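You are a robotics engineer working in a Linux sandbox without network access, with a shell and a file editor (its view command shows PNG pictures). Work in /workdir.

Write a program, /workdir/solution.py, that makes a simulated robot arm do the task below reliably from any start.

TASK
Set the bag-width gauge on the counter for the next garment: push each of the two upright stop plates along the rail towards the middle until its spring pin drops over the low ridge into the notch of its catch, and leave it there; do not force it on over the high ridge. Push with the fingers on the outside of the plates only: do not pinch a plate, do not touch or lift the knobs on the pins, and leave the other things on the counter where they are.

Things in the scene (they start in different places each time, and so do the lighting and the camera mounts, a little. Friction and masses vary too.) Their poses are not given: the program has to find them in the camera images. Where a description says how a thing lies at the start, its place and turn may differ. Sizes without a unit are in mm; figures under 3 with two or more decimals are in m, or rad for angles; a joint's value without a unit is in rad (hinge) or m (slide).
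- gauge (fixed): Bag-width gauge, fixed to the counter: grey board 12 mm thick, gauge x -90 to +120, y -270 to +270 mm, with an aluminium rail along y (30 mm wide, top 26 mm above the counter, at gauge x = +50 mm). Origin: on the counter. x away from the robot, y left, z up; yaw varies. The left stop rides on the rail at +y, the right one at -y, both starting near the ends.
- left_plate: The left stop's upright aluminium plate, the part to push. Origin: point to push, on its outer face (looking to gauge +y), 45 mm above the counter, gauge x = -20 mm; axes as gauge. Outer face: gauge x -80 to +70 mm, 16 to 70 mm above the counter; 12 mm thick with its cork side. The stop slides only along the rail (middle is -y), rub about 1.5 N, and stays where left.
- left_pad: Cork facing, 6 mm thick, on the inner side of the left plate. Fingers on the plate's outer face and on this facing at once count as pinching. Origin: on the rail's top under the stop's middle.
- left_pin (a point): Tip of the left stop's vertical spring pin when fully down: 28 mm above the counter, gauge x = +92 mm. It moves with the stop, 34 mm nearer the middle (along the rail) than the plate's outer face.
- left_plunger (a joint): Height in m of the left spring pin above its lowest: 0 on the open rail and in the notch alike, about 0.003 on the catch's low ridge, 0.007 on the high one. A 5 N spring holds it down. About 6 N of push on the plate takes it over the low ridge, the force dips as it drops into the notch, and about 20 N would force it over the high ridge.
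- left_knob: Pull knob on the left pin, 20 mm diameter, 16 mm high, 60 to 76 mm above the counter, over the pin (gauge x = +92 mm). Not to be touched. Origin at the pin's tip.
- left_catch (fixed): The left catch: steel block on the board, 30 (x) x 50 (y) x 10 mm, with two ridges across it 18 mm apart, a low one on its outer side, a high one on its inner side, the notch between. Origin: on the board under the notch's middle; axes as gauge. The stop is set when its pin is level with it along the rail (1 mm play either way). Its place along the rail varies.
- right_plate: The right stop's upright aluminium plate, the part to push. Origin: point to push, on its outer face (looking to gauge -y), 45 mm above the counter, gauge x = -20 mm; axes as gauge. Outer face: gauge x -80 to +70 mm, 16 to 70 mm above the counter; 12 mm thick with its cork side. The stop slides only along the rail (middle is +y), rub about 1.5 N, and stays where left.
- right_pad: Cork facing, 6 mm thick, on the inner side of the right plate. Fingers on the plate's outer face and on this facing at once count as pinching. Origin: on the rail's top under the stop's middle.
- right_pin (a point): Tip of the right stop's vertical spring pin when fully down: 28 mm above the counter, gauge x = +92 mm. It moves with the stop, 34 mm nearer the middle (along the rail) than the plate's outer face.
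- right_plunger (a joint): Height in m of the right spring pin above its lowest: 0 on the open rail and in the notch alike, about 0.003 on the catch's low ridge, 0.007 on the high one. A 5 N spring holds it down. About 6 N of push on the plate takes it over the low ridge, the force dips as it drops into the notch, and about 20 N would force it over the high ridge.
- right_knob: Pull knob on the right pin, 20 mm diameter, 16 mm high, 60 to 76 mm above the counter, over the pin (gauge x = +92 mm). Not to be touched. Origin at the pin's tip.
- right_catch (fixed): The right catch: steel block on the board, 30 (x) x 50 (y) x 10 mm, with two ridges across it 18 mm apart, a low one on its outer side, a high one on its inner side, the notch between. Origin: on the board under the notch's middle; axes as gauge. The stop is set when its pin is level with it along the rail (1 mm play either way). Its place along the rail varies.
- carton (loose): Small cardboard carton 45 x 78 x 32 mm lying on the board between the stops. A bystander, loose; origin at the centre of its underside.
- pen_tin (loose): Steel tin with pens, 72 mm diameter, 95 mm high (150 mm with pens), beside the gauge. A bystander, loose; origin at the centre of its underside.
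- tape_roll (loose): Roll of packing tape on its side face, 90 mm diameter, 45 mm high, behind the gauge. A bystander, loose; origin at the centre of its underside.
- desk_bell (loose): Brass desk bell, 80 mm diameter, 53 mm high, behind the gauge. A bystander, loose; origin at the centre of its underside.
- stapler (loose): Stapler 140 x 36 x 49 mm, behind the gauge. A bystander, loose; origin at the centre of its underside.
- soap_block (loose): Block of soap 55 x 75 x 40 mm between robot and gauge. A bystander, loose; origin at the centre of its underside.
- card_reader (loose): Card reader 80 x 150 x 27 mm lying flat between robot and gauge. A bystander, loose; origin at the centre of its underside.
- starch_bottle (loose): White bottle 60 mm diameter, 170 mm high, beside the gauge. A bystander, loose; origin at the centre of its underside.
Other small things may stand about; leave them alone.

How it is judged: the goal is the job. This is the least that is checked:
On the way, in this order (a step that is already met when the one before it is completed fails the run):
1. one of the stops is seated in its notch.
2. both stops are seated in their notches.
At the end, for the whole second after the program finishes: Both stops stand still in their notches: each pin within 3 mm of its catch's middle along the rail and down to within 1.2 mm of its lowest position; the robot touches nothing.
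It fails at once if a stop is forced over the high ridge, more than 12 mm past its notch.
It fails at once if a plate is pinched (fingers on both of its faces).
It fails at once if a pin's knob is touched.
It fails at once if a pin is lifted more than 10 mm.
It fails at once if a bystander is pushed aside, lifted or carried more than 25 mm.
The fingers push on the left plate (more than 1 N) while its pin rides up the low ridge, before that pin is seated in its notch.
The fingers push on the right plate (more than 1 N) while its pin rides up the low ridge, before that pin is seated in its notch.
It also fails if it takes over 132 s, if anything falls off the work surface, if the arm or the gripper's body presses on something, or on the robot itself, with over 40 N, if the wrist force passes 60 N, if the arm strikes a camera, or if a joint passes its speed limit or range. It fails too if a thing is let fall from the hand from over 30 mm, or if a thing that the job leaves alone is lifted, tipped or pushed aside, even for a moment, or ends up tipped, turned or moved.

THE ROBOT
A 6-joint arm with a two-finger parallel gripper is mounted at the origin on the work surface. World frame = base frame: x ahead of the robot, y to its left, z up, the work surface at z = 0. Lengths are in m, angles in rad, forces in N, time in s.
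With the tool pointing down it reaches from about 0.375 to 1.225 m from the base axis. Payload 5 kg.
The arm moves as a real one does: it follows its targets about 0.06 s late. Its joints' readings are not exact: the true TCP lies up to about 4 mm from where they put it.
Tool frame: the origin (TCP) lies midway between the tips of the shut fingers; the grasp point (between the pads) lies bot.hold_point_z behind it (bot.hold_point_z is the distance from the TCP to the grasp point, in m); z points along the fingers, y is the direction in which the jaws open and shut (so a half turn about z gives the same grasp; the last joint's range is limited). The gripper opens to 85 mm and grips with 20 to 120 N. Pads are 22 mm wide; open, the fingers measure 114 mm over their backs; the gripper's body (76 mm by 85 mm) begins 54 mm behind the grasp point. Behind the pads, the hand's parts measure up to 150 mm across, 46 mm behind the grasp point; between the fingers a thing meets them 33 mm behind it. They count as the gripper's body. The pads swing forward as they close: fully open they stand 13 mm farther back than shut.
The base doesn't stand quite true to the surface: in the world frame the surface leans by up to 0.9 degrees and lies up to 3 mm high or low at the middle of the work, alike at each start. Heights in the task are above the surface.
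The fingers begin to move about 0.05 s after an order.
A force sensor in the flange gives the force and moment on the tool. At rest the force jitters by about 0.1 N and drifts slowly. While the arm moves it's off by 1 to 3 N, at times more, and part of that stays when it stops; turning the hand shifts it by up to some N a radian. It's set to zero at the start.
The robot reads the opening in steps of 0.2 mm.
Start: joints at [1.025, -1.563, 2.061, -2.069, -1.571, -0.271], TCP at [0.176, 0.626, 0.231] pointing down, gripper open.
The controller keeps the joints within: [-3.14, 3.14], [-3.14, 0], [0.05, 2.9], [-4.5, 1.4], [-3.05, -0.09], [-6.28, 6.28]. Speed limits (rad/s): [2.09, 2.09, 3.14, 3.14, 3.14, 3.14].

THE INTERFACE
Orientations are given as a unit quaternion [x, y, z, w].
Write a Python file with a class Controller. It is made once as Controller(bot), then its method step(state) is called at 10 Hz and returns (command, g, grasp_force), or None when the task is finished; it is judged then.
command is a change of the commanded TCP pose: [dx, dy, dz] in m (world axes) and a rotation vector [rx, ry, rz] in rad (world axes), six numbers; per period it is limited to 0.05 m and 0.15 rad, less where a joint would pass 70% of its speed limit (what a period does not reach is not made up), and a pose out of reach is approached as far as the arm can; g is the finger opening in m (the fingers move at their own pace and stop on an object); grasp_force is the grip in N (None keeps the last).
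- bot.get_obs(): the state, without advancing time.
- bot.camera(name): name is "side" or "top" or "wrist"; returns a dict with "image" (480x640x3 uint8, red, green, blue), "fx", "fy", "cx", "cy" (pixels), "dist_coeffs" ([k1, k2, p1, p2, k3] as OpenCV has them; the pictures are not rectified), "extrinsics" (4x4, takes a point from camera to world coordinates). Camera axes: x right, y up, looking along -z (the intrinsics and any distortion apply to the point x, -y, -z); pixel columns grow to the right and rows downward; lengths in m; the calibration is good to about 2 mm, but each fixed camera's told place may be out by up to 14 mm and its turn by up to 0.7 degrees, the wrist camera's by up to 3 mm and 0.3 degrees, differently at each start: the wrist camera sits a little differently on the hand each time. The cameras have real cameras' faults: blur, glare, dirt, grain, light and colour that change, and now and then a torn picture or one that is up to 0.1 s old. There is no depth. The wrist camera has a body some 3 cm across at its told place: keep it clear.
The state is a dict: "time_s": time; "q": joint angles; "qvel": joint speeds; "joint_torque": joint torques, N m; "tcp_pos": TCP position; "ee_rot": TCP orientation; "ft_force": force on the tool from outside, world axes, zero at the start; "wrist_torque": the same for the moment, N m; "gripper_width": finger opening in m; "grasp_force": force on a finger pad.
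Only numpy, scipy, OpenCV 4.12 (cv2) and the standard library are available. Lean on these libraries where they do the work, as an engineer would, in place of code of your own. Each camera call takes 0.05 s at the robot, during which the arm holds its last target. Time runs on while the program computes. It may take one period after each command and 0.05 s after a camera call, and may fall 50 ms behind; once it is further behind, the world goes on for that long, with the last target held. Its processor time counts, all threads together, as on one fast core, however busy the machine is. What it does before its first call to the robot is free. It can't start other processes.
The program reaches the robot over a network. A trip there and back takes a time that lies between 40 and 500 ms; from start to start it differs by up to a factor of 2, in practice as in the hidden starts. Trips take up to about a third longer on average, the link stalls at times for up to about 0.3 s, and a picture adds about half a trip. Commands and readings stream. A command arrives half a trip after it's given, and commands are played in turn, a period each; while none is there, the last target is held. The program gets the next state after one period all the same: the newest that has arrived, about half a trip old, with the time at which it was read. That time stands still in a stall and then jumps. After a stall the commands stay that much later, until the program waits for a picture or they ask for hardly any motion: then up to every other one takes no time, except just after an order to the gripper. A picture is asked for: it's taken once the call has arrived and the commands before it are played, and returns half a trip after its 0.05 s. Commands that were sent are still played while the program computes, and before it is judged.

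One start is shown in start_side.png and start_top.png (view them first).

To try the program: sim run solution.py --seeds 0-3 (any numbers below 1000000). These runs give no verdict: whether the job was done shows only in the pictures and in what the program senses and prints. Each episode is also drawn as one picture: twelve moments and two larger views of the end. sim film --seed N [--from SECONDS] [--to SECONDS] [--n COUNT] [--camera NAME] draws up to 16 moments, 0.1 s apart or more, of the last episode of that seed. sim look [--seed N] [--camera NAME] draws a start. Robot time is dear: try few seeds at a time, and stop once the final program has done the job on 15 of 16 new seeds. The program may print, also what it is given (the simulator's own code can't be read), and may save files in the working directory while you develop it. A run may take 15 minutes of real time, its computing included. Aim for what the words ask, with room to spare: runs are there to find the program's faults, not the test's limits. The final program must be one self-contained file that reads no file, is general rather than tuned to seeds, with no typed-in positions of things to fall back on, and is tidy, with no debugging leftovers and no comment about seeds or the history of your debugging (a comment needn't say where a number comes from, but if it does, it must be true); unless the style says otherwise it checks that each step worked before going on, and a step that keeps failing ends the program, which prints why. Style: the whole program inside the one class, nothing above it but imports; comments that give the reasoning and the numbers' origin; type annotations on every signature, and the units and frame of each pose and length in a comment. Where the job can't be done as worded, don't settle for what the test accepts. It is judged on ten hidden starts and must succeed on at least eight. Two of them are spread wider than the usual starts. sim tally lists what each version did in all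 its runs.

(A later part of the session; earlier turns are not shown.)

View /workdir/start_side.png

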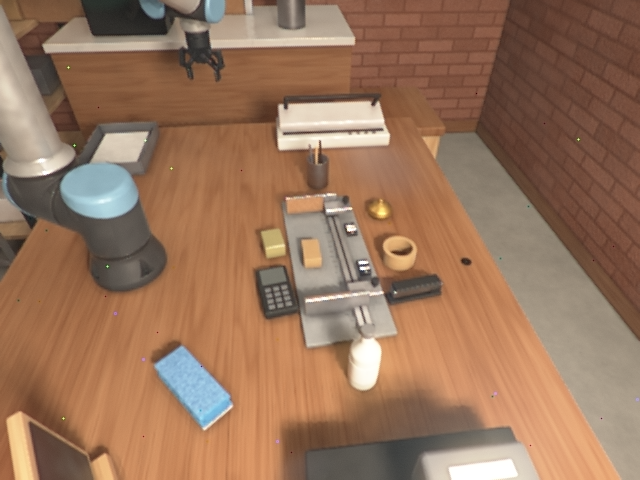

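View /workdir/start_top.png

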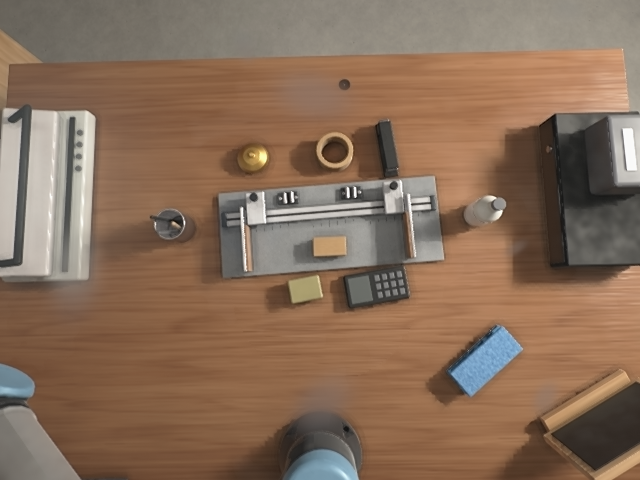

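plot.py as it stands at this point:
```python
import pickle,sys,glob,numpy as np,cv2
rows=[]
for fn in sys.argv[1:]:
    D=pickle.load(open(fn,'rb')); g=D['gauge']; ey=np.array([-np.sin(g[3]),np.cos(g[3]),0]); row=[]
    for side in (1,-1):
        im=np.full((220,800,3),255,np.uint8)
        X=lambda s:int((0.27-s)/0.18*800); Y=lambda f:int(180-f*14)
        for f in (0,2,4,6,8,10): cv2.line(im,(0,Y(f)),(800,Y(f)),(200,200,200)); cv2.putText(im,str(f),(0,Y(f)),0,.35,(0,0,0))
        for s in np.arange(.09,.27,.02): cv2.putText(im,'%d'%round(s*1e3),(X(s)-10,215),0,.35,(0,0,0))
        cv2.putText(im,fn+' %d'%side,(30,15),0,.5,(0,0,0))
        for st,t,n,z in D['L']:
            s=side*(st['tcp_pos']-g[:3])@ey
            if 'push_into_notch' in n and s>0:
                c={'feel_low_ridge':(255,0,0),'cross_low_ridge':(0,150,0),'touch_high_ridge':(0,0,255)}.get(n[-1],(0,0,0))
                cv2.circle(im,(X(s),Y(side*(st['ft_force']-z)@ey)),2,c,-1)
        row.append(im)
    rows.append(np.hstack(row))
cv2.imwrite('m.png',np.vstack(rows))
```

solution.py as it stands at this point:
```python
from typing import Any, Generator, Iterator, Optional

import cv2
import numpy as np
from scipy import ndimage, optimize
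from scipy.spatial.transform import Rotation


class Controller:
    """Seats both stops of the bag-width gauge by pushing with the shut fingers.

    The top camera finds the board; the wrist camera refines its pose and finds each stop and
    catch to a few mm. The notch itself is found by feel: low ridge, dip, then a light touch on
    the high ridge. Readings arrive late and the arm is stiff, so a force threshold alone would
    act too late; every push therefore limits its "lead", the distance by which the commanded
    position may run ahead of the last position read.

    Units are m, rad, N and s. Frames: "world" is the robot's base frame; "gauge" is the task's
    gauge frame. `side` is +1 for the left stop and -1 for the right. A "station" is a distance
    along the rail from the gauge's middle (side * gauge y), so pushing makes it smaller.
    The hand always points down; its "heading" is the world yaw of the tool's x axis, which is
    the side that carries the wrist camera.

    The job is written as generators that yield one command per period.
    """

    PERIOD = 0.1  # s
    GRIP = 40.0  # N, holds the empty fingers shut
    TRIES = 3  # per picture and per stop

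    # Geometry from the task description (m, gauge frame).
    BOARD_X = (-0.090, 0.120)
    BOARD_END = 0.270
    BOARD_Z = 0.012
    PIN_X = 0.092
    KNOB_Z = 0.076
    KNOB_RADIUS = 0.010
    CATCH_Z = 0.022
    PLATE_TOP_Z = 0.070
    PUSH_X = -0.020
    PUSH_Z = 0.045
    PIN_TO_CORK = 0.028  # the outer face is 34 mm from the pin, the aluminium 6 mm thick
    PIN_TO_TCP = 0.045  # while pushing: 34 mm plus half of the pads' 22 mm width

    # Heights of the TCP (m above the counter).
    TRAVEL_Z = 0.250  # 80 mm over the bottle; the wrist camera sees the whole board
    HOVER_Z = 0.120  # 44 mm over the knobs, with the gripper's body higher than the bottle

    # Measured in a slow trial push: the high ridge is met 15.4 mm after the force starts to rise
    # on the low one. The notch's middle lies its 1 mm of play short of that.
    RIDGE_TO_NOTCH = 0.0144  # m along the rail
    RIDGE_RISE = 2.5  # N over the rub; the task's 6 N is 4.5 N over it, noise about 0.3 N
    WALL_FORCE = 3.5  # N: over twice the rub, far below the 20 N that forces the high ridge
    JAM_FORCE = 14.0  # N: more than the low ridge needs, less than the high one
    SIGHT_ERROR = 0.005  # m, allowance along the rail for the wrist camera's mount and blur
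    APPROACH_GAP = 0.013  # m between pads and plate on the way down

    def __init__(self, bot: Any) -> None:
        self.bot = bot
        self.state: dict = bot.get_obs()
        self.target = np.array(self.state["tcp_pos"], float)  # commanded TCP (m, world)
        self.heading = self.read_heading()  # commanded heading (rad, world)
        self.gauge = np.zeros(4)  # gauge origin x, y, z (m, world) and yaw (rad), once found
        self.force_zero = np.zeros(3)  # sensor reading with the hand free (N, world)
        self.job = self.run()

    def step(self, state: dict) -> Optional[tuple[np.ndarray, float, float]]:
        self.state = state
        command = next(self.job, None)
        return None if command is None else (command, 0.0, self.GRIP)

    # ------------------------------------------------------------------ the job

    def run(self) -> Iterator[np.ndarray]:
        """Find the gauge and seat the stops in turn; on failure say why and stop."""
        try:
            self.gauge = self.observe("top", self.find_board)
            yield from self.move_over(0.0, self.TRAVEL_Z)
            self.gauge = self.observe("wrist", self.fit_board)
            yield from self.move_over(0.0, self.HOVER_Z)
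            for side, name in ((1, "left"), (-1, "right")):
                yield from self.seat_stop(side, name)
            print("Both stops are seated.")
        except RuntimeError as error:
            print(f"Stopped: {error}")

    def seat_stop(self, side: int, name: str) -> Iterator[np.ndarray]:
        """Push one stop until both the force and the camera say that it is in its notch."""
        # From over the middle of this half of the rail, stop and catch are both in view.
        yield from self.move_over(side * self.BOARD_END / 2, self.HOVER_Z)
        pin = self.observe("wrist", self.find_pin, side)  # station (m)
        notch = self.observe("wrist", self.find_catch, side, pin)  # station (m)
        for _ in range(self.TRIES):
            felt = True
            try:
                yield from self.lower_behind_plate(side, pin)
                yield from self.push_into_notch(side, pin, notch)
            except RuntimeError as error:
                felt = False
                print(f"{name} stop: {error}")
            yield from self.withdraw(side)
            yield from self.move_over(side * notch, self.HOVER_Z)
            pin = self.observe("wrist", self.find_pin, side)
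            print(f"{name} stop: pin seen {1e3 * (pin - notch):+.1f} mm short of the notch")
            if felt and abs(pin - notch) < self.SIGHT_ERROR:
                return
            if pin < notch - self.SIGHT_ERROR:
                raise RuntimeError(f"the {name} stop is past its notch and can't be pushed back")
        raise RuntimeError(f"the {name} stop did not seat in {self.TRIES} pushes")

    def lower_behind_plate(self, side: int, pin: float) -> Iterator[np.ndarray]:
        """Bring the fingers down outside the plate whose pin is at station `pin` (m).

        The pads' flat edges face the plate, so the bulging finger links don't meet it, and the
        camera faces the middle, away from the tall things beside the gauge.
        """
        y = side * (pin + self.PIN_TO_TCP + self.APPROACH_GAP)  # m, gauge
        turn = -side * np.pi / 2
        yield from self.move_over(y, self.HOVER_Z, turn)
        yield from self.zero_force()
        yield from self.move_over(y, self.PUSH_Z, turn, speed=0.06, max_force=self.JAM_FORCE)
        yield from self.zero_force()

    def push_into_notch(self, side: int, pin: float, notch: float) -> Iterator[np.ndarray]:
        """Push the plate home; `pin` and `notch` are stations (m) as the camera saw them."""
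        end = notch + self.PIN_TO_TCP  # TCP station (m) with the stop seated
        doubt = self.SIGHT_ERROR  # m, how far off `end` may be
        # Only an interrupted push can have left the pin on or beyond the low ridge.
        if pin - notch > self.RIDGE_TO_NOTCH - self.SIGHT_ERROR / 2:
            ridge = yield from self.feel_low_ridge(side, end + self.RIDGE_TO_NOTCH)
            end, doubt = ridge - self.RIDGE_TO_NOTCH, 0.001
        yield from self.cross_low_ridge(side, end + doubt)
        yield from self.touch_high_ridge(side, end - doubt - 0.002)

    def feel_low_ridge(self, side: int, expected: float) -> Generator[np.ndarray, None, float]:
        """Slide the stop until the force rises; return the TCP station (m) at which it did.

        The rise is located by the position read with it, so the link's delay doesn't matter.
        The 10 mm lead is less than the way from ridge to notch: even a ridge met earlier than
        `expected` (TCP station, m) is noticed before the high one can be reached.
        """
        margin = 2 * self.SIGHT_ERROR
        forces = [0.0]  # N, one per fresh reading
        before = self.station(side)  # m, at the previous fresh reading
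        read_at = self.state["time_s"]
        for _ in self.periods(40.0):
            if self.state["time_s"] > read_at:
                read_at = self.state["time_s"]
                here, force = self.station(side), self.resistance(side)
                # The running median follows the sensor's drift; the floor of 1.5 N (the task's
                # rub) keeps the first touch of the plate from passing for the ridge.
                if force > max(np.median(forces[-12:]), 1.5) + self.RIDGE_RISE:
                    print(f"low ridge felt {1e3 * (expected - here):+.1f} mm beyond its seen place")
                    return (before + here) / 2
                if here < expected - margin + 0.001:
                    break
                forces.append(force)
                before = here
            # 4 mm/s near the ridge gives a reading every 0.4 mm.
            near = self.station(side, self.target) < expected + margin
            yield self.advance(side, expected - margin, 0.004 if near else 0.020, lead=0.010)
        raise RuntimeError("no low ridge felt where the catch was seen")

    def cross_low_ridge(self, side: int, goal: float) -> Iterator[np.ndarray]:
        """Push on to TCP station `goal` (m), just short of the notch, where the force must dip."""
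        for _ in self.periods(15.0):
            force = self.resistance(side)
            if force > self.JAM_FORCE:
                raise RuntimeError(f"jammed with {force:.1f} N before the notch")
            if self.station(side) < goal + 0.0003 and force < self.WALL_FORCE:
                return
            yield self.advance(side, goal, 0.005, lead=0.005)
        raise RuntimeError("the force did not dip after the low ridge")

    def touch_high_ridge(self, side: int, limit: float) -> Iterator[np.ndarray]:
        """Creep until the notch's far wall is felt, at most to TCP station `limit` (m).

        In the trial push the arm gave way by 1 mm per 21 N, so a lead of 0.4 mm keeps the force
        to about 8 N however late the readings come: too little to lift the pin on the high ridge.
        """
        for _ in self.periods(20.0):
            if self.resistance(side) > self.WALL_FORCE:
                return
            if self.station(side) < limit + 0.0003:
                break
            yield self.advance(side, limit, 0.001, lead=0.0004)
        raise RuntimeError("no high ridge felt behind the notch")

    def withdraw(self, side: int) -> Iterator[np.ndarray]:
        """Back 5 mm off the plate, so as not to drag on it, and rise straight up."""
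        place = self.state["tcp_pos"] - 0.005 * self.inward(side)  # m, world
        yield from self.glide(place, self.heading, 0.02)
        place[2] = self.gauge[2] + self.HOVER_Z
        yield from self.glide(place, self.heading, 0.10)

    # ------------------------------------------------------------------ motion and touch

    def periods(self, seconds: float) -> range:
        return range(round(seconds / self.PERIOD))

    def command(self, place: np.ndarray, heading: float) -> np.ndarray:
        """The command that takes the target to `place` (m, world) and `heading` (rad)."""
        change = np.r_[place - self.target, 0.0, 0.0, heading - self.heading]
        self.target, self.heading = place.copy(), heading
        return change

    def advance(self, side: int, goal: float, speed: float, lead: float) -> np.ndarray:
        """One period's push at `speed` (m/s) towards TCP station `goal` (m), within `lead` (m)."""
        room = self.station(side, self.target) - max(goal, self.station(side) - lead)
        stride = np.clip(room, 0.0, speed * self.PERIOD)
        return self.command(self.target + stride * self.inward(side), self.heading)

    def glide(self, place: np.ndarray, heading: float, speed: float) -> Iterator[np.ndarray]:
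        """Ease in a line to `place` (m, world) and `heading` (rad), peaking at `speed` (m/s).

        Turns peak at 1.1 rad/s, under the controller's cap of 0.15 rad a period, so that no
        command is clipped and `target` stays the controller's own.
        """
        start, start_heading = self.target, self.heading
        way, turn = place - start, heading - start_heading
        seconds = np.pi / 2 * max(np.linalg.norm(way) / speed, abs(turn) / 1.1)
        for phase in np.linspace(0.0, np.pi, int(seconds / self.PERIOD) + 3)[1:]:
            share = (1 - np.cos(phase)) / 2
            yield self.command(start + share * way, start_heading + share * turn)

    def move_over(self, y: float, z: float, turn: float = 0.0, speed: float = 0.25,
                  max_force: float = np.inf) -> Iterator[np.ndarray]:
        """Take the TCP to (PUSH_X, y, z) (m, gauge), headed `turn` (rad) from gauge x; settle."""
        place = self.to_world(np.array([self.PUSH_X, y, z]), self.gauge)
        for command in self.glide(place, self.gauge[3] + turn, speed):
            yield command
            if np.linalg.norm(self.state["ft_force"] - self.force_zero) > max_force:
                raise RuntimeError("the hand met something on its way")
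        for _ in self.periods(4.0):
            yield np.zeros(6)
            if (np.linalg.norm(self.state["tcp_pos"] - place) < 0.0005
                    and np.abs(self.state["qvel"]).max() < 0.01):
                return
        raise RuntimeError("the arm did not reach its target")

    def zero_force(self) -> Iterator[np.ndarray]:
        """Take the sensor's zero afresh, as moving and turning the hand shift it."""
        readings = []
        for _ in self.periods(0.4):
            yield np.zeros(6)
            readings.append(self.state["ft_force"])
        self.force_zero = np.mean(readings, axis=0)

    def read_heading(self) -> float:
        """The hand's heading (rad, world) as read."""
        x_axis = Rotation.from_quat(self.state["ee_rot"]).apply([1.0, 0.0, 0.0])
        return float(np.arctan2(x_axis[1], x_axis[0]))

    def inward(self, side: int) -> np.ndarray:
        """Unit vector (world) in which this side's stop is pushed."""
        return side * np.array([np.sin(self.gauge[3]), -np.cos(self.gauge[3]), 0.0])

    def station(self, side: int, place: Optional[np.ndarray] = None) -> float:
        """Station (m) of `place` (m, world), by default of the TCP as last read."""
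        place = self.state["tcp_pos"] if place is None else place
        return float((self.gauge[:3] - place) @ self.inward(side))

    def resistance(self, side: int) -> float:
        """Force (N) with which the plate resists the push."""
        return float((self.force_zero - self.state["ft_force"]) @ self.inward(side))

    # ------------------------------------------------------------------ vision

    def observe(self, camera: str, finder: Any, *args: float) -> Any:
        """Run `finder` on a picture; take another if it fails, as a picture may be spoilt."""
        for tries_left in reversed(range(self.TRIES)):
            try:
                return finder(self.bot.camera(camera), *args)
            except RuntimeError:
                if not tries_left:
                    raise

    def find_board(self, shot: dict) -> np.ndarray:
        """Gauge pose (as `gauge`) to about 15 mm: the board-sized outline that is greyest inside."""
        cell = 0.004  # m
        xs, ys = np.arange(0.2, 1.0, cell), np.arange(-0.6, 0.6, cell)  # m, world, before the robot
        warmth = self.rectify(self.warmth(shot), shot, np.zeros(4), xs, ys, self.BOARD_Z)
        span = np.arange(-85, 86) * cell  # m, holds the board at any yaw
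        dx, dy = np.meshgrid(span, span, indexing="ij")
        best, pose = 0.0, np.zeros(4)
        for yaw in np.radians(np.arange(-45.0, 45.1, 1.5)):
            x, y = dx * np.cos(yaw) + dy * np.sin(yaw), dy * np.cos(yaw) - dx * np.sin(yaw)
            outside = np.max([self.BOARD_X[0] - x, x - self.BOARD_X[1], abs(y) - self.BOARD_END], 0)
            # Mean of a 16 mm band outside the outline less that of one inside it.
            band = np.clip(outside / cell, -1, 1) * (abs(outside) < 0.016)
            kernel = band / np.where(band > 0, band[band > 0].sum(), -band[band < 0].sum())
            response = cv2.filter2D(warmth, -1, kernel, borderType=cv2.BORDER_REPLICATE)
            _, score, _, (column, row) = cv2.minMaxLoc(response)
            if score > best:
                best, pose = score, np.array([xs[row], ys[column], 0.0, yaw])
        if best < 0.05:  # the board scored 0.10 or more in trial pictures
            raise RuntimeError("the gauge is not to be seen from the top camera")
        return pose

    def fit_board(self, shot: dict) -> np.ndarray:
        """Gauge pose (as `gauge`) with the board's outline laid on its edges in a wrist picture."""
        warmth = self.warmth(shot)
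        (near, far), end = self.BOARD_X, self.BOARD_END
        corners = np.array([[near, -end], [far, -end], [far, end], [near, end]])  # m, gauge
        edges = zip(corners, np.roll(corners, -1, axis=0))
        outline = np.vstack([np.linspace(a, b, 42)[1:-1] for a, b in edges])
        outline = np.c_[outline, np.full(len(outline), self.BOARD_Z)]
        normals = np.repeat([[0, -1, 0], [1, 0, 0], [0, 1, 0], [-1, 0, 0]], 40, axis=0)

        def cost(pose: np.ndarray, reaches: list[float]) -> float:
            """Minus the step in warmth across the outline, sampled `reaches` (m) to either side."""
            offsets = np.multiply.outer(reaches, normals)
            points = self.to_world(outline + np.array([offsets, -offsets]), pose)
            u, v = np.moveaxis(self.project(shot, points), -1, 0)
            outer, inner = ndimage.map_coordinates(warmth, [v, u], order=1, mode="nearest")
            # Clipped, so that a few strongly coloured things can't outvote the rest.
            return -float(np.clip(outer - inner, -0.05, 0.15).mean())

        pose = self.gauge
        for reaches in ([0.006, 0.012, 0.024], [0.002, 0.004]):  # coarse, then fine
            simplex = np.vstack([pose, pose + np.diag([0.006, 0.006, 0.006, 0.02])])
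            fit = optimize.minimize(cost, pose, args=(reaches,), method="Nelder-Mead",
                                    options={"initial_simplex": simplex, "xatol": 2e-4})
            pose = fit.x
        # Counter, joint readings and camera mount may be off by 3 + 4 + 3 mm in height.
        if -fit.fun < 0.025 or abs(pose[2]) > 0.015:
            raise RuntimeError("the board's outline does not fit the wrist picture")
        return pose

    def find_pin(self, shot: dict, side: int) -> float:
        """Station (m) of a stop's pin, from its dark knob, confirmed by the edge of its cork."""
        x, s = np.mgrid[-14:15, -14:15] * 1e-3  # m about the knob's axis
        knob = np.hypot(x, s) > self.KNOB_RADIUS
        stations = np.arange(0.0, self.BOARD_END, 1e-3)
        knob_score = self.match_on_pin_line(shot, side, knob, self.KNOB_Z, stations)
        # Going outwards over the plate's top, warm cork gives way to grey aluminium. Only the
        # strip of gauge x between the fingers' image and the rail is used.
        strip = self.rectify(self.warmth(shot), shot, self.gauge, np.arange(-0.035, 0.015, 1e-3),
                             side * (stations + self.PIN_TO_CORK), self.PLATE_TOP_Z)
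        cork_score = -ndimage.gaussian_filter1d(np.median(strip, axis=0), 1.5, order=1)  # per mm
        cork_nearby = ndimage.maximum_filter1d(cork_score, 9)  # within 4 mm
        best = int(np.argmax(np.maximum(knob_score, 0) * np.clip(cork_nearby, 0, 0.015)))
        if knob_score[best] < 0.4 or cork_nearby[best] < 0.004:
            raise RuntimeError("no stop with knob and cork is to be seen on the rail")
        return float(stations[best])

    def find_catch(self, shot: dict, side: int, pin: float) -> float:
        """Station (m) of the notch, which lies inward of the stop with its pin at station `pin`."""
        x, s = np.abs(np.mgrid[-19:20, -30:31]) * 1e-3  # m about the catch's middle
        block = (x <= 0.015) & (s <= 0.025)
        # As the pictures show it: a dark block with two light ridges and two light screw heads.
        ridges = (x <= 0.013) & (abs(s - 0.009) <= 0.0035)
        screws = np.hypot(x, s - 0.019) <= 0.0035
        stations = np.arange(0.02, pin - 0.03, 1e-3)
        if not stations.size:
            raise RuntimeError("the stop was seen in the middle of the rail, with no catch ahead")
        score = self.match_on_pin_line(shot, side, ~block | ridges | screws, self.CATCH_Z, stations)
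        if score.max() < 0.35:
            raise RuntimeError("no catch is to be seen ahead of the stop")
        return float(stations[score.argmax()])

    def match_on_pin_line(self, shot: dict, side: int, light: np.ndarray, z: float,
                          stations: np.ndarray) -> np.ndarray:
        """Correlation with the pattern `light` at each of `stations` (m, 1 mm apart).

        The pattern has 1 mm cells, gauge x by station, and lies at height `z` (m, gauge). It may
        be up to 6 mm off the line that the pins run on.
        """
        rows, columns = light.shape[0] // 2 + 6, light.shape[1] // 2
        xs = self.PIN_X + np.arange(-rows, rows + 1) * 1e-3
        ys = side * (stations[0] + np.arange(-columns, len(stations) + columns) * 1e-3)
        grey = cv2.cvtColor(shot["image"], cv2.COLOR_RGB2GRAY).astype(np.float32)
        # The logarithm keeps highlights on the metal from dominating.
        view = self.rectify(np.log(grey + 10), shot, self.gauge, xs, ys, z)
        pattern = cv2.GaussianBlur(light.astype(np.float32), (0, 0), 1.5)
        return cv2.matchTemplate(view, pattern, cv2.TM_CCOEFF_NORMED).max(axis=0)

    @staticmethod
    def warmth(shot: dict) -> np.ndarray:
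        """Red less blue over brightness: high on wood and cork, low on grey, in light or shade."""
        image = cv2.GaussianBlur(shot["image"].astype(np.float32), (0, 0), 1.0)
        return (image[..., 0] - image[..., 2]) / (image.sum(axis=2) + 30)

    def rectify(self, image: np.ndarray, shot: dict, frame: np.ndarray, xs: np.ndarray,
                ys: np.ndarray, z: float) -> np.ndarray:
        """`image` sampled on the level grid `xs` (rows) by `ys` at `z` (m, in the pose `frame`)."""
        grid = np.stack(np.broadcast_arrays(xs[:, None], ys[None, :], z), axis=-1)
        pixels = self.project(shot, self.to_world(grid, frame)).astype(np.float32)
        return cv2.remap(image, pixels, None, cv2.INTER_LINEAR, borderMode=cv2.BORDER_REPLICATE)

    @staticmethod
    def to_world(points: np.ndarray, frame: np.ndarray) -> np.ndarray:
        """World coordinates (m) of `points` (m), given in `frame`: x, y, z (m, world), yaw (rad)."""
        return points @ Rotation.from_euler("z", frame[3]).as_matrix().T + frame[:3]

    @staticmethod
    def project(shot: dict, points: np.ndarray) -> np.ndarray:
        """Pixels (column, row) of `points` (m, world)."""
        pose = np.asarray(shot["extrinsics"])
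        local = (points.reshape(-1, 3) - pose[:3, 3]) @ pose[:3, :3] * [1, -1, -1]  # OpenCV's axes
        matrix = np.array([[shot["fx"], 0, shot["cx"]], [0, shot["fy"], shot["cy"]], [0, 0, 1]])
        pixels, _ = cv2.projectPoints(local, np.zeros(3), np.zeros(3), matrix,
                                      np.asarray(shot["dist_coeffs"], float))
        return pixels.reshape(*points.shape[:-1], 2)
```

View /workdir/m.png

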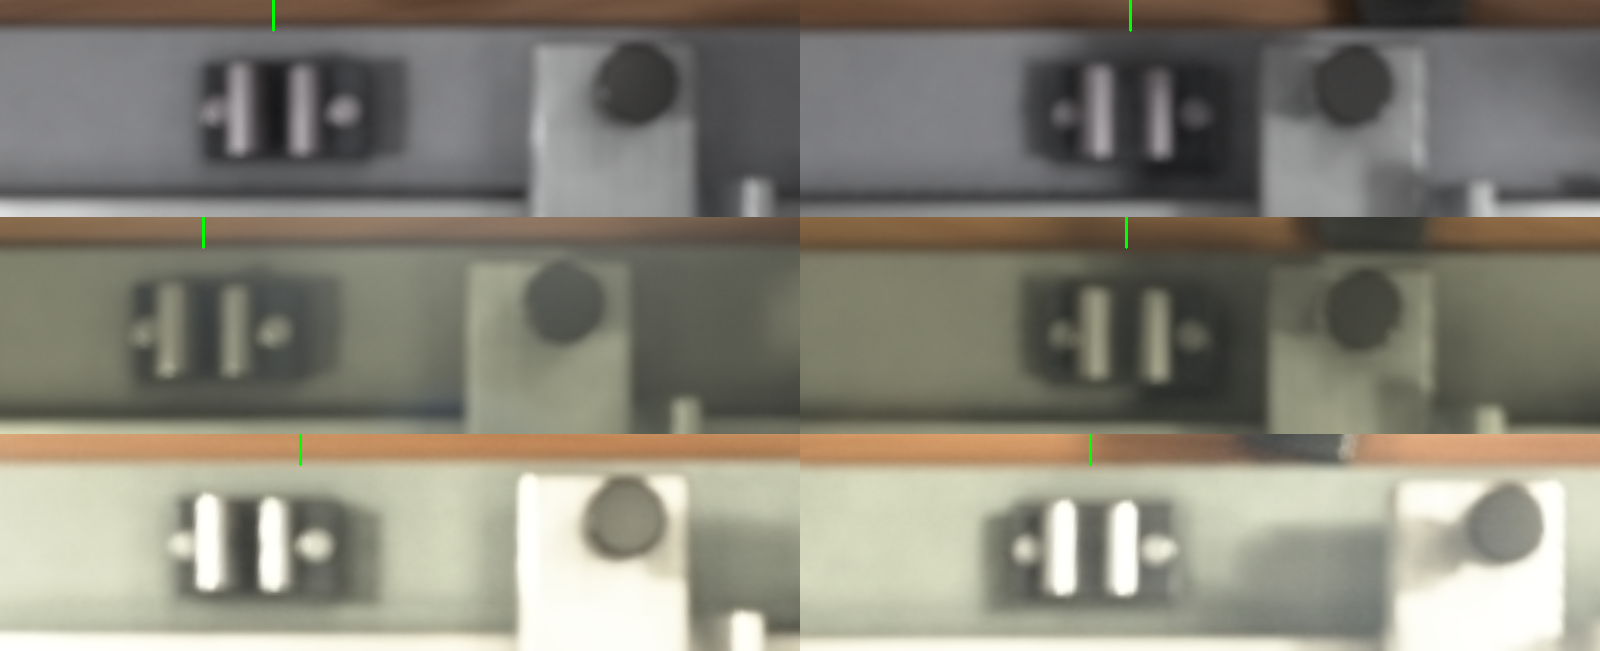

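```bash
cd /workdir; python3 - <<'E'
s=open('solution.py').read()
def between(a,b,new):
    global s
    i=s.index(a); j=s.index(b,i); s=s[:i]+new+s[j:]
def rep(a,b):
    global s
    assert s.count(a)==1,a
    s=s.replace(a,b)
rep("from typing import Any, Generator","from typing import Any, Callable, Generator")
rep("finder: Any,","finder: Callable,")
rep("    CATCH_Z = 0.022\n","    RIDGE_Z = 0.031  # the low ridge's top: the pin's tip at 28 mm, lifted by 3 mm\n")
between("    def seat_stop","    def lower_behind",'''    def seat_stop(self, side: int, name: str) -> Iterator[np.ndarray]:
        """Push one stop until both the force and the camera say that it is in its notch."""
        # From over the middle of this half of the rail, stop and catch are both in view.
        yield from self.move_over(side * self.BOARD_END / 2, self.HOVER_Z)
        pin = self.observe("wrist", self.find_pin, side)  # station (m)
        seen_notch = self.observe("wrist", self.find_catch, side, pin)  # station (m)
        felt_notch = None  # station (m), known once the low ridge has been felt
        for _ in range(self.TRIES):
            try:
                yield from self.lower_behind_plate(side, pin)
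                if felt_notch is None:
                    felt_notch = yield from self.feel_low_ridge(side, seen_notch)
                yield from self.cross_low_ridge(side, felt_notch)
                yield from self.touch_high_ridge(side, felt_notch)
                both_ridges_felt = True
            except RuntimeError as error:
                print(f"{name} stop: {error}")
                both_ridges_felt = False
                # A rise that neither the high ridge nor the camera bears out was no ridge.
                if felt_notch is not None and abs(felt_notch - seen_notch) > 2 * self.SIGHT_ERROR:
                    felt_notch = None
            notch = seen_notch if felt_notch is None else felt_notch
            yield from self.withdraw(side)
            yield from self.move_over(side * notch, self.HOVER_Z)
            pin = self.observe("wrist", self.find_pin, side)
            print(f"{name} stop: catch seen at {1e3 * seen_notch:.0f} mm, pushed for "
                  f"{1e3 * notch:.1f} mm, pin now seen at {1e3 * pin:.0f} mm")
            if both_ridges_felt and abs(pin - notch) < self.SIGHT_ERROR:
                return
            if pin < notch - self.SIGHT_ERROR:
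                raise RuntimeError(f"the {name} stop is beyond the place of its notch")
        raise RuntimeError(f"the {name} stop did not seat in {self.TRIES} pushes")

''')
between("    def push_into_notch","    def withdraw",'''    def feel_low_ridge(self, side: int, seen_notch: float) -> Generator[np.ndarray, None, float]:
        """Slide the stop until the force rises; return the notch's station (m) that this implies.

        The rise is located by the position read with it, so the link's delay doesn't matter.
        The 10 mm lead is less than the way from ridge to notch: even a ridge met earlier than
        `seen_notch` (station, m) suggests is noticed before the high one can be reached.
        """
        offset = self.PIN_TO_TCP + self.RIDGE_TO_NOTCH  # m from the notch to the TCP at the rise
        slow_from = seen_notch + offset + 2 * self.SIGHT_ERROR  # TCP station (m)
        limit = seen_notch + offset - 5 * self.SIGHT_ERROR  # TCP station (m)
        forces = [0.0]  # N, one per fresh reading
        before = self.station(side)  # m, at the previous fresh reading
        read_at = self.state["time_s"]
        for _ in self.periods(40.0):
            if self.state["time_s"] > read_at:
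                read_at = self.state["time_s"]
                here, force = self.station(side), self.resistance(side)
                # The running median follows the sensor's drift; the floor of 1.5 N (the task's
                # rub) keeps the first touch of the plate from passing for the ridge.
                if force > max(np.median(forces[-12:]), 1.5) + self.RIDGE_RISE:
                    return (before + here) / 2 - offset
                if here < limit + self.ARRIVED:
                    break
                forces.append(force)
                before = here
            # 4 mm/s near the ridge gives a reading every 0.4 mm.
            speed = 0.004 if self.station(side, self.target) < slow_from else 0.020
            yield self.advance(side, limit, speed, lead=0.010)
        raise RuntimeError("no low ridge felt where the catch was seen")

    def cross_low_ridge(self, side: int, notch: float) -> Iterator[np.ndarray]:
        """Push on to 1 mm short of `notch` (station, m), by when the force must have dipped.

        Past the crest the spring draws the stop into the notch, ahead of the fingers.
        """
        goal = notch + self.PIN_TO_TCP + 0.001  # TCP station (m)
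        for _ in self.periods(10.0):
            force = self.resistance(side)
            if force > self.JAM_FORCE:
                raise RuntimeError(f"jammed with {force:.1f} N before the notch")
            if self.station(side) < goal + self.ARRIVED and force < self.WALL_FORCE:
                return
            yield self.advance(side, goal, 0.005, lead=0.005)
        raise RuntimeError("the force did not dip after the low ridge")

    def touch_high_ridge(self, side: int, notch: float) -> Iterator[np.ndarray]:
        """Creep until the high ridge is felt, as it must be within 4 mm past `notch` (station, m).

        In the trial push the arm gave way by 1 mm per 21 N, so a lead of 0.4 mm keeps the force
        to about 8 N however late the readings come: too little to lift the pin on the high ridge.
        """
        limit = notch + self.PIN_TO_TCP - 0.004  # TCP station (m)
        in_dip = self.resistance(side)  # N
        for _ in self.periods(12.0):
            if self.resistance(side) > in_dip + self.WALL_FORCE:
                return
            if self.station(side) < limit + self.ARRIVED:
                break
            yield self.advance(side, limit, 0.001, lead=0.0004)
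        raise RuntimeError("no high ridge felt behind the notch")

''')
rep("    APPROACH_GAP = 0.013  # m between pads and plate on the way down\n","    APPROACH_GAP = 0.013  # m between pads and plate on the way down\n    ARRIVED = 0.0004  # m, how near the TCP must be read to count as at its goal\n")
rep("place) < 0.0005","place) < self.ARRIVED")
between("        corners = np.array([[near","        outline = np.c_",'''        # Edge pieces (m, gauge). Of the ends only the last 35 mm: the plates may hide the rest.
        edges = [((far - 0.035, -end), (far, -end)), ((far, -end), (far, end)),
                 ((far - 0.035, end), (far, end)), ((near, -end), (near, end))]
        outline = np.vstack([np.linspace(a, b, 50)[5:-5] for a, b in edges])
''')
between("        x, s = np.mgrid[-14","        # Going outwards",'''        stations = np.arange(0.0, self.BOARD_END, 1e-3)
        # A dark disc on the light carriage, in 1 mm cells; it may be 6 mm off the pins' line.
        light = np.hypot(*np.mgrid[-14:15, -14:15]) * 1e-3 > self.KNOB_RADIUS
        pattern = cv2.GaussianBlur(light.astype(np.float32), (0, 0), 1.5)
        view = self.rectify(self.brightness(shot), shot, self.gauge,
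                            self.PIN_X + np.arange(-20, 21) * 1e-3,
                            side * np.arange(-14, len(stations) + 14) * 1e-3, self.KNOB_Z)
        knob_score = cv2.matchTemplate(view, pattern, cv2.TM_CCOEFF_NORMED).max(axis=0)
''')
between("    def find_catch","    @staticmethod\n    def warmth",'''    def find_catch(self, shot: dict, side: int, pin: float) -> float:
        """Station (m) of the notch, which lies inward of the stop with its pin at station `pin` (m).

        The ridges show as two light bars 18 mm apart, whereas the block's outline is lost in
        its shadow.
        """
        stations = np.arange(0.0, self.BOARD_END, 1e-3)
        view = self.rectify(self.brightness(shot), shot, self.gauge,
                            self.PIN_X + np.arange(-12, 13) * 1e-3, side * stations, self.RIDGE_Z)
        # The median across the rail drops the screw heads; the top-hat keeps only narrow bars.
        profile = ndimage.gaussian_filter1d(np.median(view, axis=0), 1.0)
        bars = ndimage.white_tophat(profile, 15)
        score = np.sqrt(np.roll(bars, 9) * np.roll(bars, -9))
        score[stations > pin - 0.03] = 0.0  # the stop's own edges are no ridges
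        if score.max() < 0.08:
            raise RuntimeError("no catch is to be seen ahead of the stop")
        return float(stations[score.argmax()])

    @staticmethod
    def brightness(shot: dict) -> np.ndarray:
        """Logarithm of the grey value, so that a contrast counts alike in light and shade."""
        return np.log(cv2.cvtColor(shot["image"], cv2.COLOR_RGB2GRAY).astype(np.float32) + 10)

''')
open('solution.py','w').write(s)
E
cat > replay.py <<'E'
import pickle,sys,numpy as np
src=open('solution.py').read()
src=src.replace("        if best < 0.05","        print('top %.3f'%best,end=' ')\n        if best < 0.05")
src=src.replace("        if -fit.fun <","        print('fit %.3f'%-fit.fun,pose.round(4))\n        if -fit.fun <")
src=src.replace("        if knob_score[best] <","        o=abs(stations-stations[best])>.01; T=np.maximum(knob_score,0)*np.clip(cork_nearby,0,.015); print('  pin %.0f k%.2f c%.3f off%d 2nd%.2f'%(1e3*stations[best],knob_score[best],cork_nearby[best],np.argmax(cork_score[best-8:best+9])-8,T[o].max()/T[best]),end=' |')\n        if knob_score[best] <")
src=src.replace("        if score.max() <","        b=score.argmax(); print(' catch %d s%.2f 2nd%.2f'%(b,score[b],score[abs(np.arange(len(score))-b)>7].max()),end=' |')\n        if score.max() <")
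exec(src); c=Controller.__new__(Controller)
for fn in sys.argv[1:]:
    print(fn); g=None
    for r in pickle.load(open(fn,'rb'))['S']:
        c.gauge=r['gauge'] if g is None else g
        try:
            res=getattr(c,r['name'])(r['shot'],*r['args'])
            if r['name']=='fit_board': g=res
        except RuntimeError as e: print('ERR',e)
    print()
E
python3 replay.py data/r*; sed -i "s/'push_into_notch' in n/any(k in n for k in ('feel_low_ridge','cross_low_ridge','touch_high_ridge'))/" plot.py
```

```text
data/r000_53600.pkl
top 0.135 fit 0.098 [ 0.5466 -0.0644  0.006  -0.1156]
fit 0.097 [ 0.5466 -0.0643  0.0059 -0.116 ]
fit 0.098 [ 0.5466 -0.0643  0.0059 -0.1157]

data/r001_54555.pkl
top 0.132 fit 0.092 [ 0.5449 -0.0293  0.008   0.2107]
  pin 178 k0.81 c0.027 off-2 2nd0.03 | catch 83 s0.94 2nd0.30 |  pin 83 k0.84 c0.024 off-2 2nd0.03 |  pin 158 k0.83 c0.026 off1 2nd0.06 | catch 101 s0.94 2nd0.02 |  pin 98 k0.83 c0.026 off0 2nd0.05 |
data/r002_52812.pkl
top 0.163 fit 0.059 [0.528  0.0038 0.0057 0.2652]
  pin 162 k0.84 c0.024 off-2 2nd0.21 | catch 63 s0.53 2nd0.15 |  pin 63 k0.85 c0.023 off-2 2nd0.25 |  pin 160 k0.78 c0.022 off0 2nd0.03 | catch 100 s0.81 2nd0.06 |  pin 96 k0.83 c0.021 off0 2nd0.02 |
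data/r003_55195.pkl
top 0.136 fit 0.092 [ 0.552   0.0645  0.0078 -0.0827]
  pin 175 k0.86 c0.026 off0 2nd0.38 | catch 74 s0.81 2nd0.32 |  pin 95 k0.91 c0.024 off-1 2nd0.32 |  pin 90 k0.91 c0.024 off-1 2nd0.32 |  pin 193 k0.84 c0.021 off1 2nd0.03 | catch 90 s0.74 2nd0.15 |  pin 86 k0.89 c0.019 off0 2nd0.07 |
```

```bash
cd /workdir; sed -i 's/score.max() < 0.08:/score.max() < 0.2:  # catches scored 0.5 or more in trial pictures/' solution.py; mkdir -p old; mv data/r0* old/; cat solution.py devtail.py > dev.py; sim run dev.py --seeds 0-1 | grep -v find_;  sim run dev.py --seeds 4-7 | grep -v find_; python3 replay.py data/r*; python3 plot.py data/r*
```

View /workdir/m.png

```text
seed 0: ran (64.26 s, 0.22 s of it while the program computed)
  peaks (forces smoothed over 0.04 s; joint_speed as a share of its limit): {'wrist_N': 7.86, 'joint_speed': 0.37}
  printed:
      5.3 fit_board [ 0.552   0.0645  0.0078 -0.0827]
    left stop: catch seen at 74 mm, pushed for 75.0 mm, pin now seen at 74 mm
    right stop: catch seen at 90 mm, pushed for 88.5 mm, pin now seen at 86 mm
    Both stops are seated.
    data/r000_55201.pkl
seed 1: ran (66.58 s, 0.24 s of it while the program computed)
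  peaks (forces smoothed over 0.04 s; joint_speed as a share of its limit): {'wrist_N': 7.86, 'joint_speed': 0.37}
  printed:
      5.9 fit_board [ 0.5466 -0.0644  0.006  -0.1156]
    left stop: catch seen at 65 mm, pushed for 61.0 mm, pin now seen at 64 mm
    right stop: catch seen at 65 mm, pushed for 67.9 mm, pin now seen at 63 mm
    Both stops are seated.
    data/r001_54662.pkl
seed 0 drawn, picture: /workdir/pics/film_10_0.png
seed 1 drawn, picture: /workdir/pics/film_10_1.png
2 run
seed 4: ran (72.03 s, 0.26 s of it while the program computed)
  peaks (forces smoothed over 0.04 s; joint_speed as a share of its limit): {'wrist_N': 9.57, 'joint_speed': 0.37}
  printed:
      6.5 fit_board [ 0.5352 -0.1109  0.0031  0.1346]
    left stop: catch seen at 55 mm, pushed for 54.9 mm, pin now seen at 56 mm
    right stop: catch seen at 68 mm, pushed for 66.3 mm, pin now seen at 64 mm
    Both stops are seated.
    data/r005_53519.pkl
seed 5: ran (71.98 s, 0.23 s of it while the program computed)
  peaks (forces smoothed over 0.04 s; joint_speed as a share of its limit): {'wrist_N': 8.6, 'joint_speed': 0.37}
  printed:
      5.9 fit_board [ 0.4896 -0.0204  0.005  -0.052 ]
    left stop: catch seen at 84 mm, pushed for 84.3 mm, pin now seen at 84 mm
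    right stop: catch seen at 70 mm, pushed for 68.4 mm, pin now seen at 67 mm
    Both stops are seated.
    data/r004_48956.pkl
seed 6: ran (63.73 s, 0.26 s of it while the program computed)
  peaks (forces smoothed over 0.04 s; joint_speed as a share of its limit): {'wrist_N': 8.2, 'joint_speed': 0.37}
  printed:
      5.5 fit_board [ 0.4909  0.0138  0.0076 -0.1892]
    left stop: catch seen at 99 mm, pushed for 99.3 mm, pin now seen at 99 mm
    right stop: catch seen at 87 mm, pushed for 86.5 mm, pin now seen at 85 mm
    Both stops are seated.
    data/r003_49088.pkl
seed 7: ran (64.98 s, 0.2 s of it while the program computed)
  peaks (forces smoothed over 0.04 s; joint_speed as a share of its limit): {'wrist_N': 8.12, 'joint_speed': 0.38}
  printed:
      5.6 fit_board [ 0.5126 -0.0171  0.0066 -0.0794]
    left stop: catch seen at 89 mm, pushed for 89.2 mm, pin now seen at 91 mm
    right stop: catch seen at 59 mm, pushed for 57.6 mm, pin now seen at 54 mm
    Both stops are seated.
    data/r002_51263.pkl
seed 4 drawn, picture: /workdir/pics/film_14_4.png
seed 5 drawn, picture: /workdir/pics/film_14_5.png
seed 6 drawn, picture: /workdir/pics/film_14_6.png
seed 7 drawn, picture: /workdir/pics/film_14_7.png
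4 run
data/r000_55201.pkl
top 0.136 fit 0.092 [ 0.552   0.0645  0.0078 -0.0827]
  pin 175 k0.84 c0.025 off0 2nd0.38 | catch 74 s0.81 2nd0.32 |  pin 74 k0.92 c0.023 off0 2nd0.33 |  pin 193 k0.85 c0.021 off1 2nd0.04 | catch 90 s0.75 2nd0.15 |  pin 86 k0.90 c0.020 off0 2nd0.05 |
data/r001_54662.pkl
top 0.135 fit 0.098 [ 0.5466 -0.0644  0.006  -0.1156]
  pin 205 k0.72 c0.024 off1 2nd0.11 | catch 65 s0.51 2nd0.15 |  pin 64 k0.69 c0.026 off-1 2nd0.41 |  pin 199 k0.64 c0.023 off1 2nd0.04 | catch 65 s0.52 2nd0.09 |  pin 63 k0.60 c0.026 off0 2nd0.09 |
data/r002_51263.pkl
top 0.135 fit 0.074 [ 0.5126 -0.0171  0.0066 -0.0794]
  pin 208 k0.81 c0.023 off-1 2nd0.14 | catch 89 s1.17 2nd0.27 |  pin 91 k0.90 c0.022 off-2 2nd0.10 |  pin 167 k0.80 c0.023 off1 2nd0.08 | catch 59 s1.12 2nd0.07 |  pin 54 k0.89 c0.022 off0 2nd0.41 |
data/r003_49088.pkl
top 0.156 fit 0.086 [ 0.4909  0.0138  0.0076 -0.1892]
  pin 174 k0.90 c0.024 off-1 2nd0.21 | catch 99 s0.80 2nd0.19 |  pin 99 k0.89 c0.023 off-1 2nd0.01 |  pin 174 k0.81 c0.020 off0 2nd0.01 | catch 87 s0.66 2nd0.05 |  pin 85 k0.87 c0.020 off0 2nd0.03 |
data/r004_48956.pkl
top 0.110 fit 0.102 [ 0.4896 -0.0204  0.005  -0.052 ]
  pin 175 k0.77 c0.028 off-2 2nd0.43 | catch 84 s0.58 2nd0.15 |  pin 84 k0.81 c0.026 off-2 2nd0.27 |  pin 201 k0.77 c0.029 off0 2nd0.53 | catch 70 s0.74 2nd0.24 |  pin 67 k0.73 c0.027 off0 2nd0.02 |
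data/r005_53519.pkl
top 0.135 fit 0.100 [ 0.5352 -0.1109  0.0031  0.1346]
  pin 186 k0.82 c0.026 off-1 2nd0.06 | catch 55 s0.87 2nd0.44 |  pin 56 k0.87 c0.023 off-2 2nd0.31 |  pin 199 k0.79 c0.026 off2 2nd0.17 | catch 68 s1.02 2nd0.02 |  pin 64 k0.87 c0.024 off0 2nd0.39 |
```

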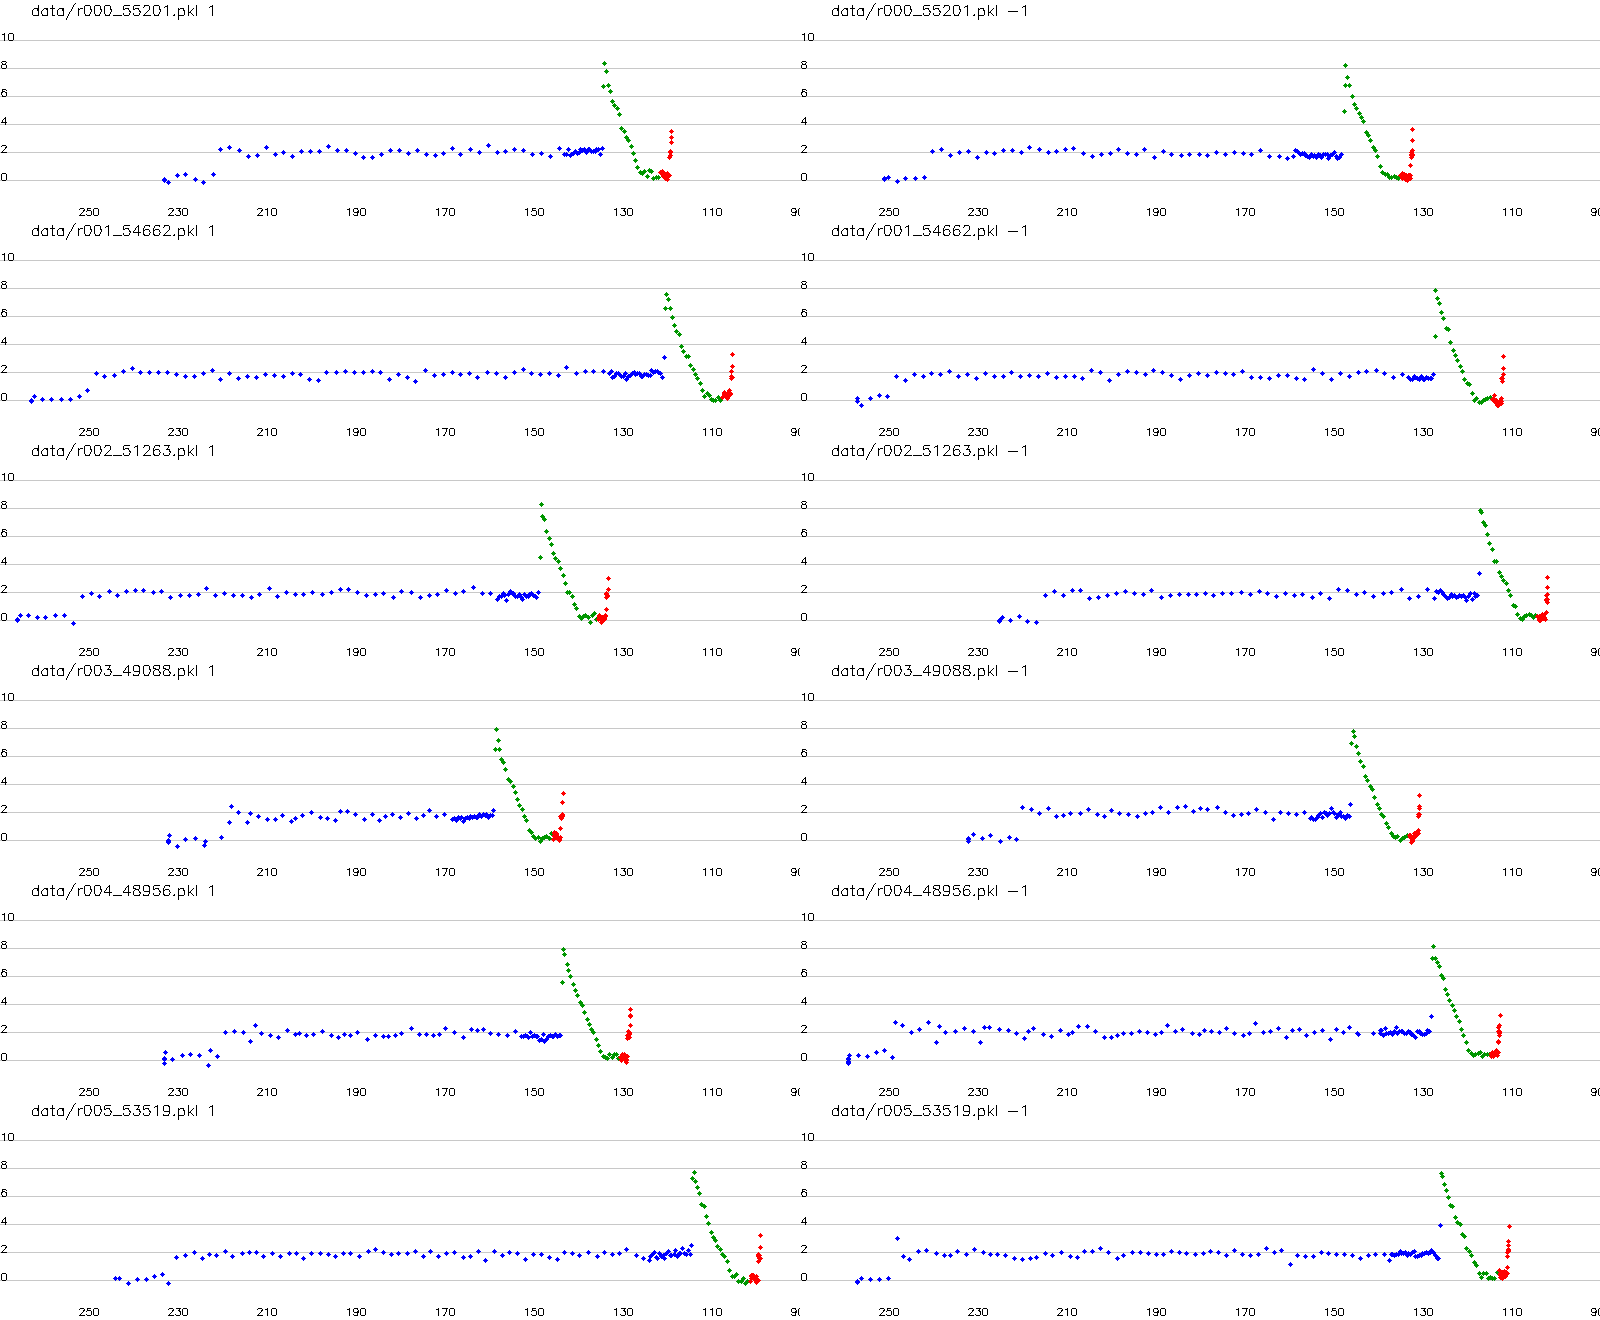

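```bash
cd /workdir; python3 - <<'E'
s=open('solution.py').read()
def between(a,b,new):
    global s
    i=s.index(a); j=s.index(b,i); s=s[:i]+new+s[j:]
def rep(a,b):
    global s
    assert s.count(a)==1,a
    s=s.replace(a,b)
rep('''        felt_notch = None  # station (m), known once''','''        # Seen again from straight above, the catch's place is free of parallax, and the camera's
        # errors cancel when the seated pin is later checked from the same spot.
        lookout = side * seen_notch  # m, gauge y
        yield from self.move_over(lookout, self.HOVER_Z)
        seen_notch = self.observe("wrist", self.find_catch, side, pin)
        felt_notch = None  # station (m), known once''')
rep("self.feel_low_ridge(side, seen_notch)","self.feel_low_ridge(side, pin, seen_notch)")
between("            notch = seen_notch if felt","        raise RuntimeError(f\"the {name} stop did not",'''            yield from self.withdraw(side)
            yield from self.move_over(lookout, self.HOVER_Z)
            pin = self.observe("wrist", self.find_pin, side)
            if both_ridges_felt and abs(pin - seen_notch) < self.SIGHT_ERROR:
                print(f"{name} stop: seated, pin seen {1e3 * abs(pin - seen_notch):.0f} mm "
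                      "from the catch's middle")
                return
            if pin < seen_notch - self.SIGHT_ERROR:
                raise RuntimeError(f"the {name} stop is beyond the place of its notch")
''')
rep("    def feel_low_ridge(self, side: int, seen_notch: float) -> Generator[np.ndarray, None, float]:",
"    def feel_low_ridge(self, side: int, pin: float,\n                       seen_notch: float) -> Generator[np.ndarray, None, float]:")
rep('''        The rise is located by the position read with it, so the link's delay doesn't matter.
        The 10 mm lead is less than the way from ridge to notch: even a ridge met earlier than
        `seen_notch` (station, m) suggests is noticed before the high one can be reached.
''','''        `pin` and `seen_notch` are stations (m) from the camera. The rise is located by the
        position read with it, so the link's delay doesn't matter. The 10 mm lead is less than
        the way from ridge to notch: even a ridge met early is noticed before the high one.
''')
rep('''        forces = [0.0]''','''        # Meeting the plate at speed gives a brief bump, which must not pass for the ridge.
        watch_from = max(pin + self.PIN_TO_TCP - 2 * self.SIGHT_ERROR, slow_from)  # TCP station (m)
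        forces = [0.0]''')
between("                # The running median follows","                    return (before",'''                # The running median follows the sensor's drift; it is floored at the task's
                # rub of 1.5 N because it starts with readings of the free hand.
                rise = force - max(np.median(forces[-12:]), 1.5)
                if here < watch_from and rise > self.RIDGE_RISE:
''')
open('solution.py','w').write(s)
E
sim film --seed 4 --from 38 --to 68 --n 12 --camera side;  sim film --seed 7 --from 10 --to 36 --n 12 --camera wrist
```

View /workdir/pics/film_14_4.png

```text
picture: /workdir/pics/part_0_4.png
picture: /workdir/pics/part_1_7.png
```

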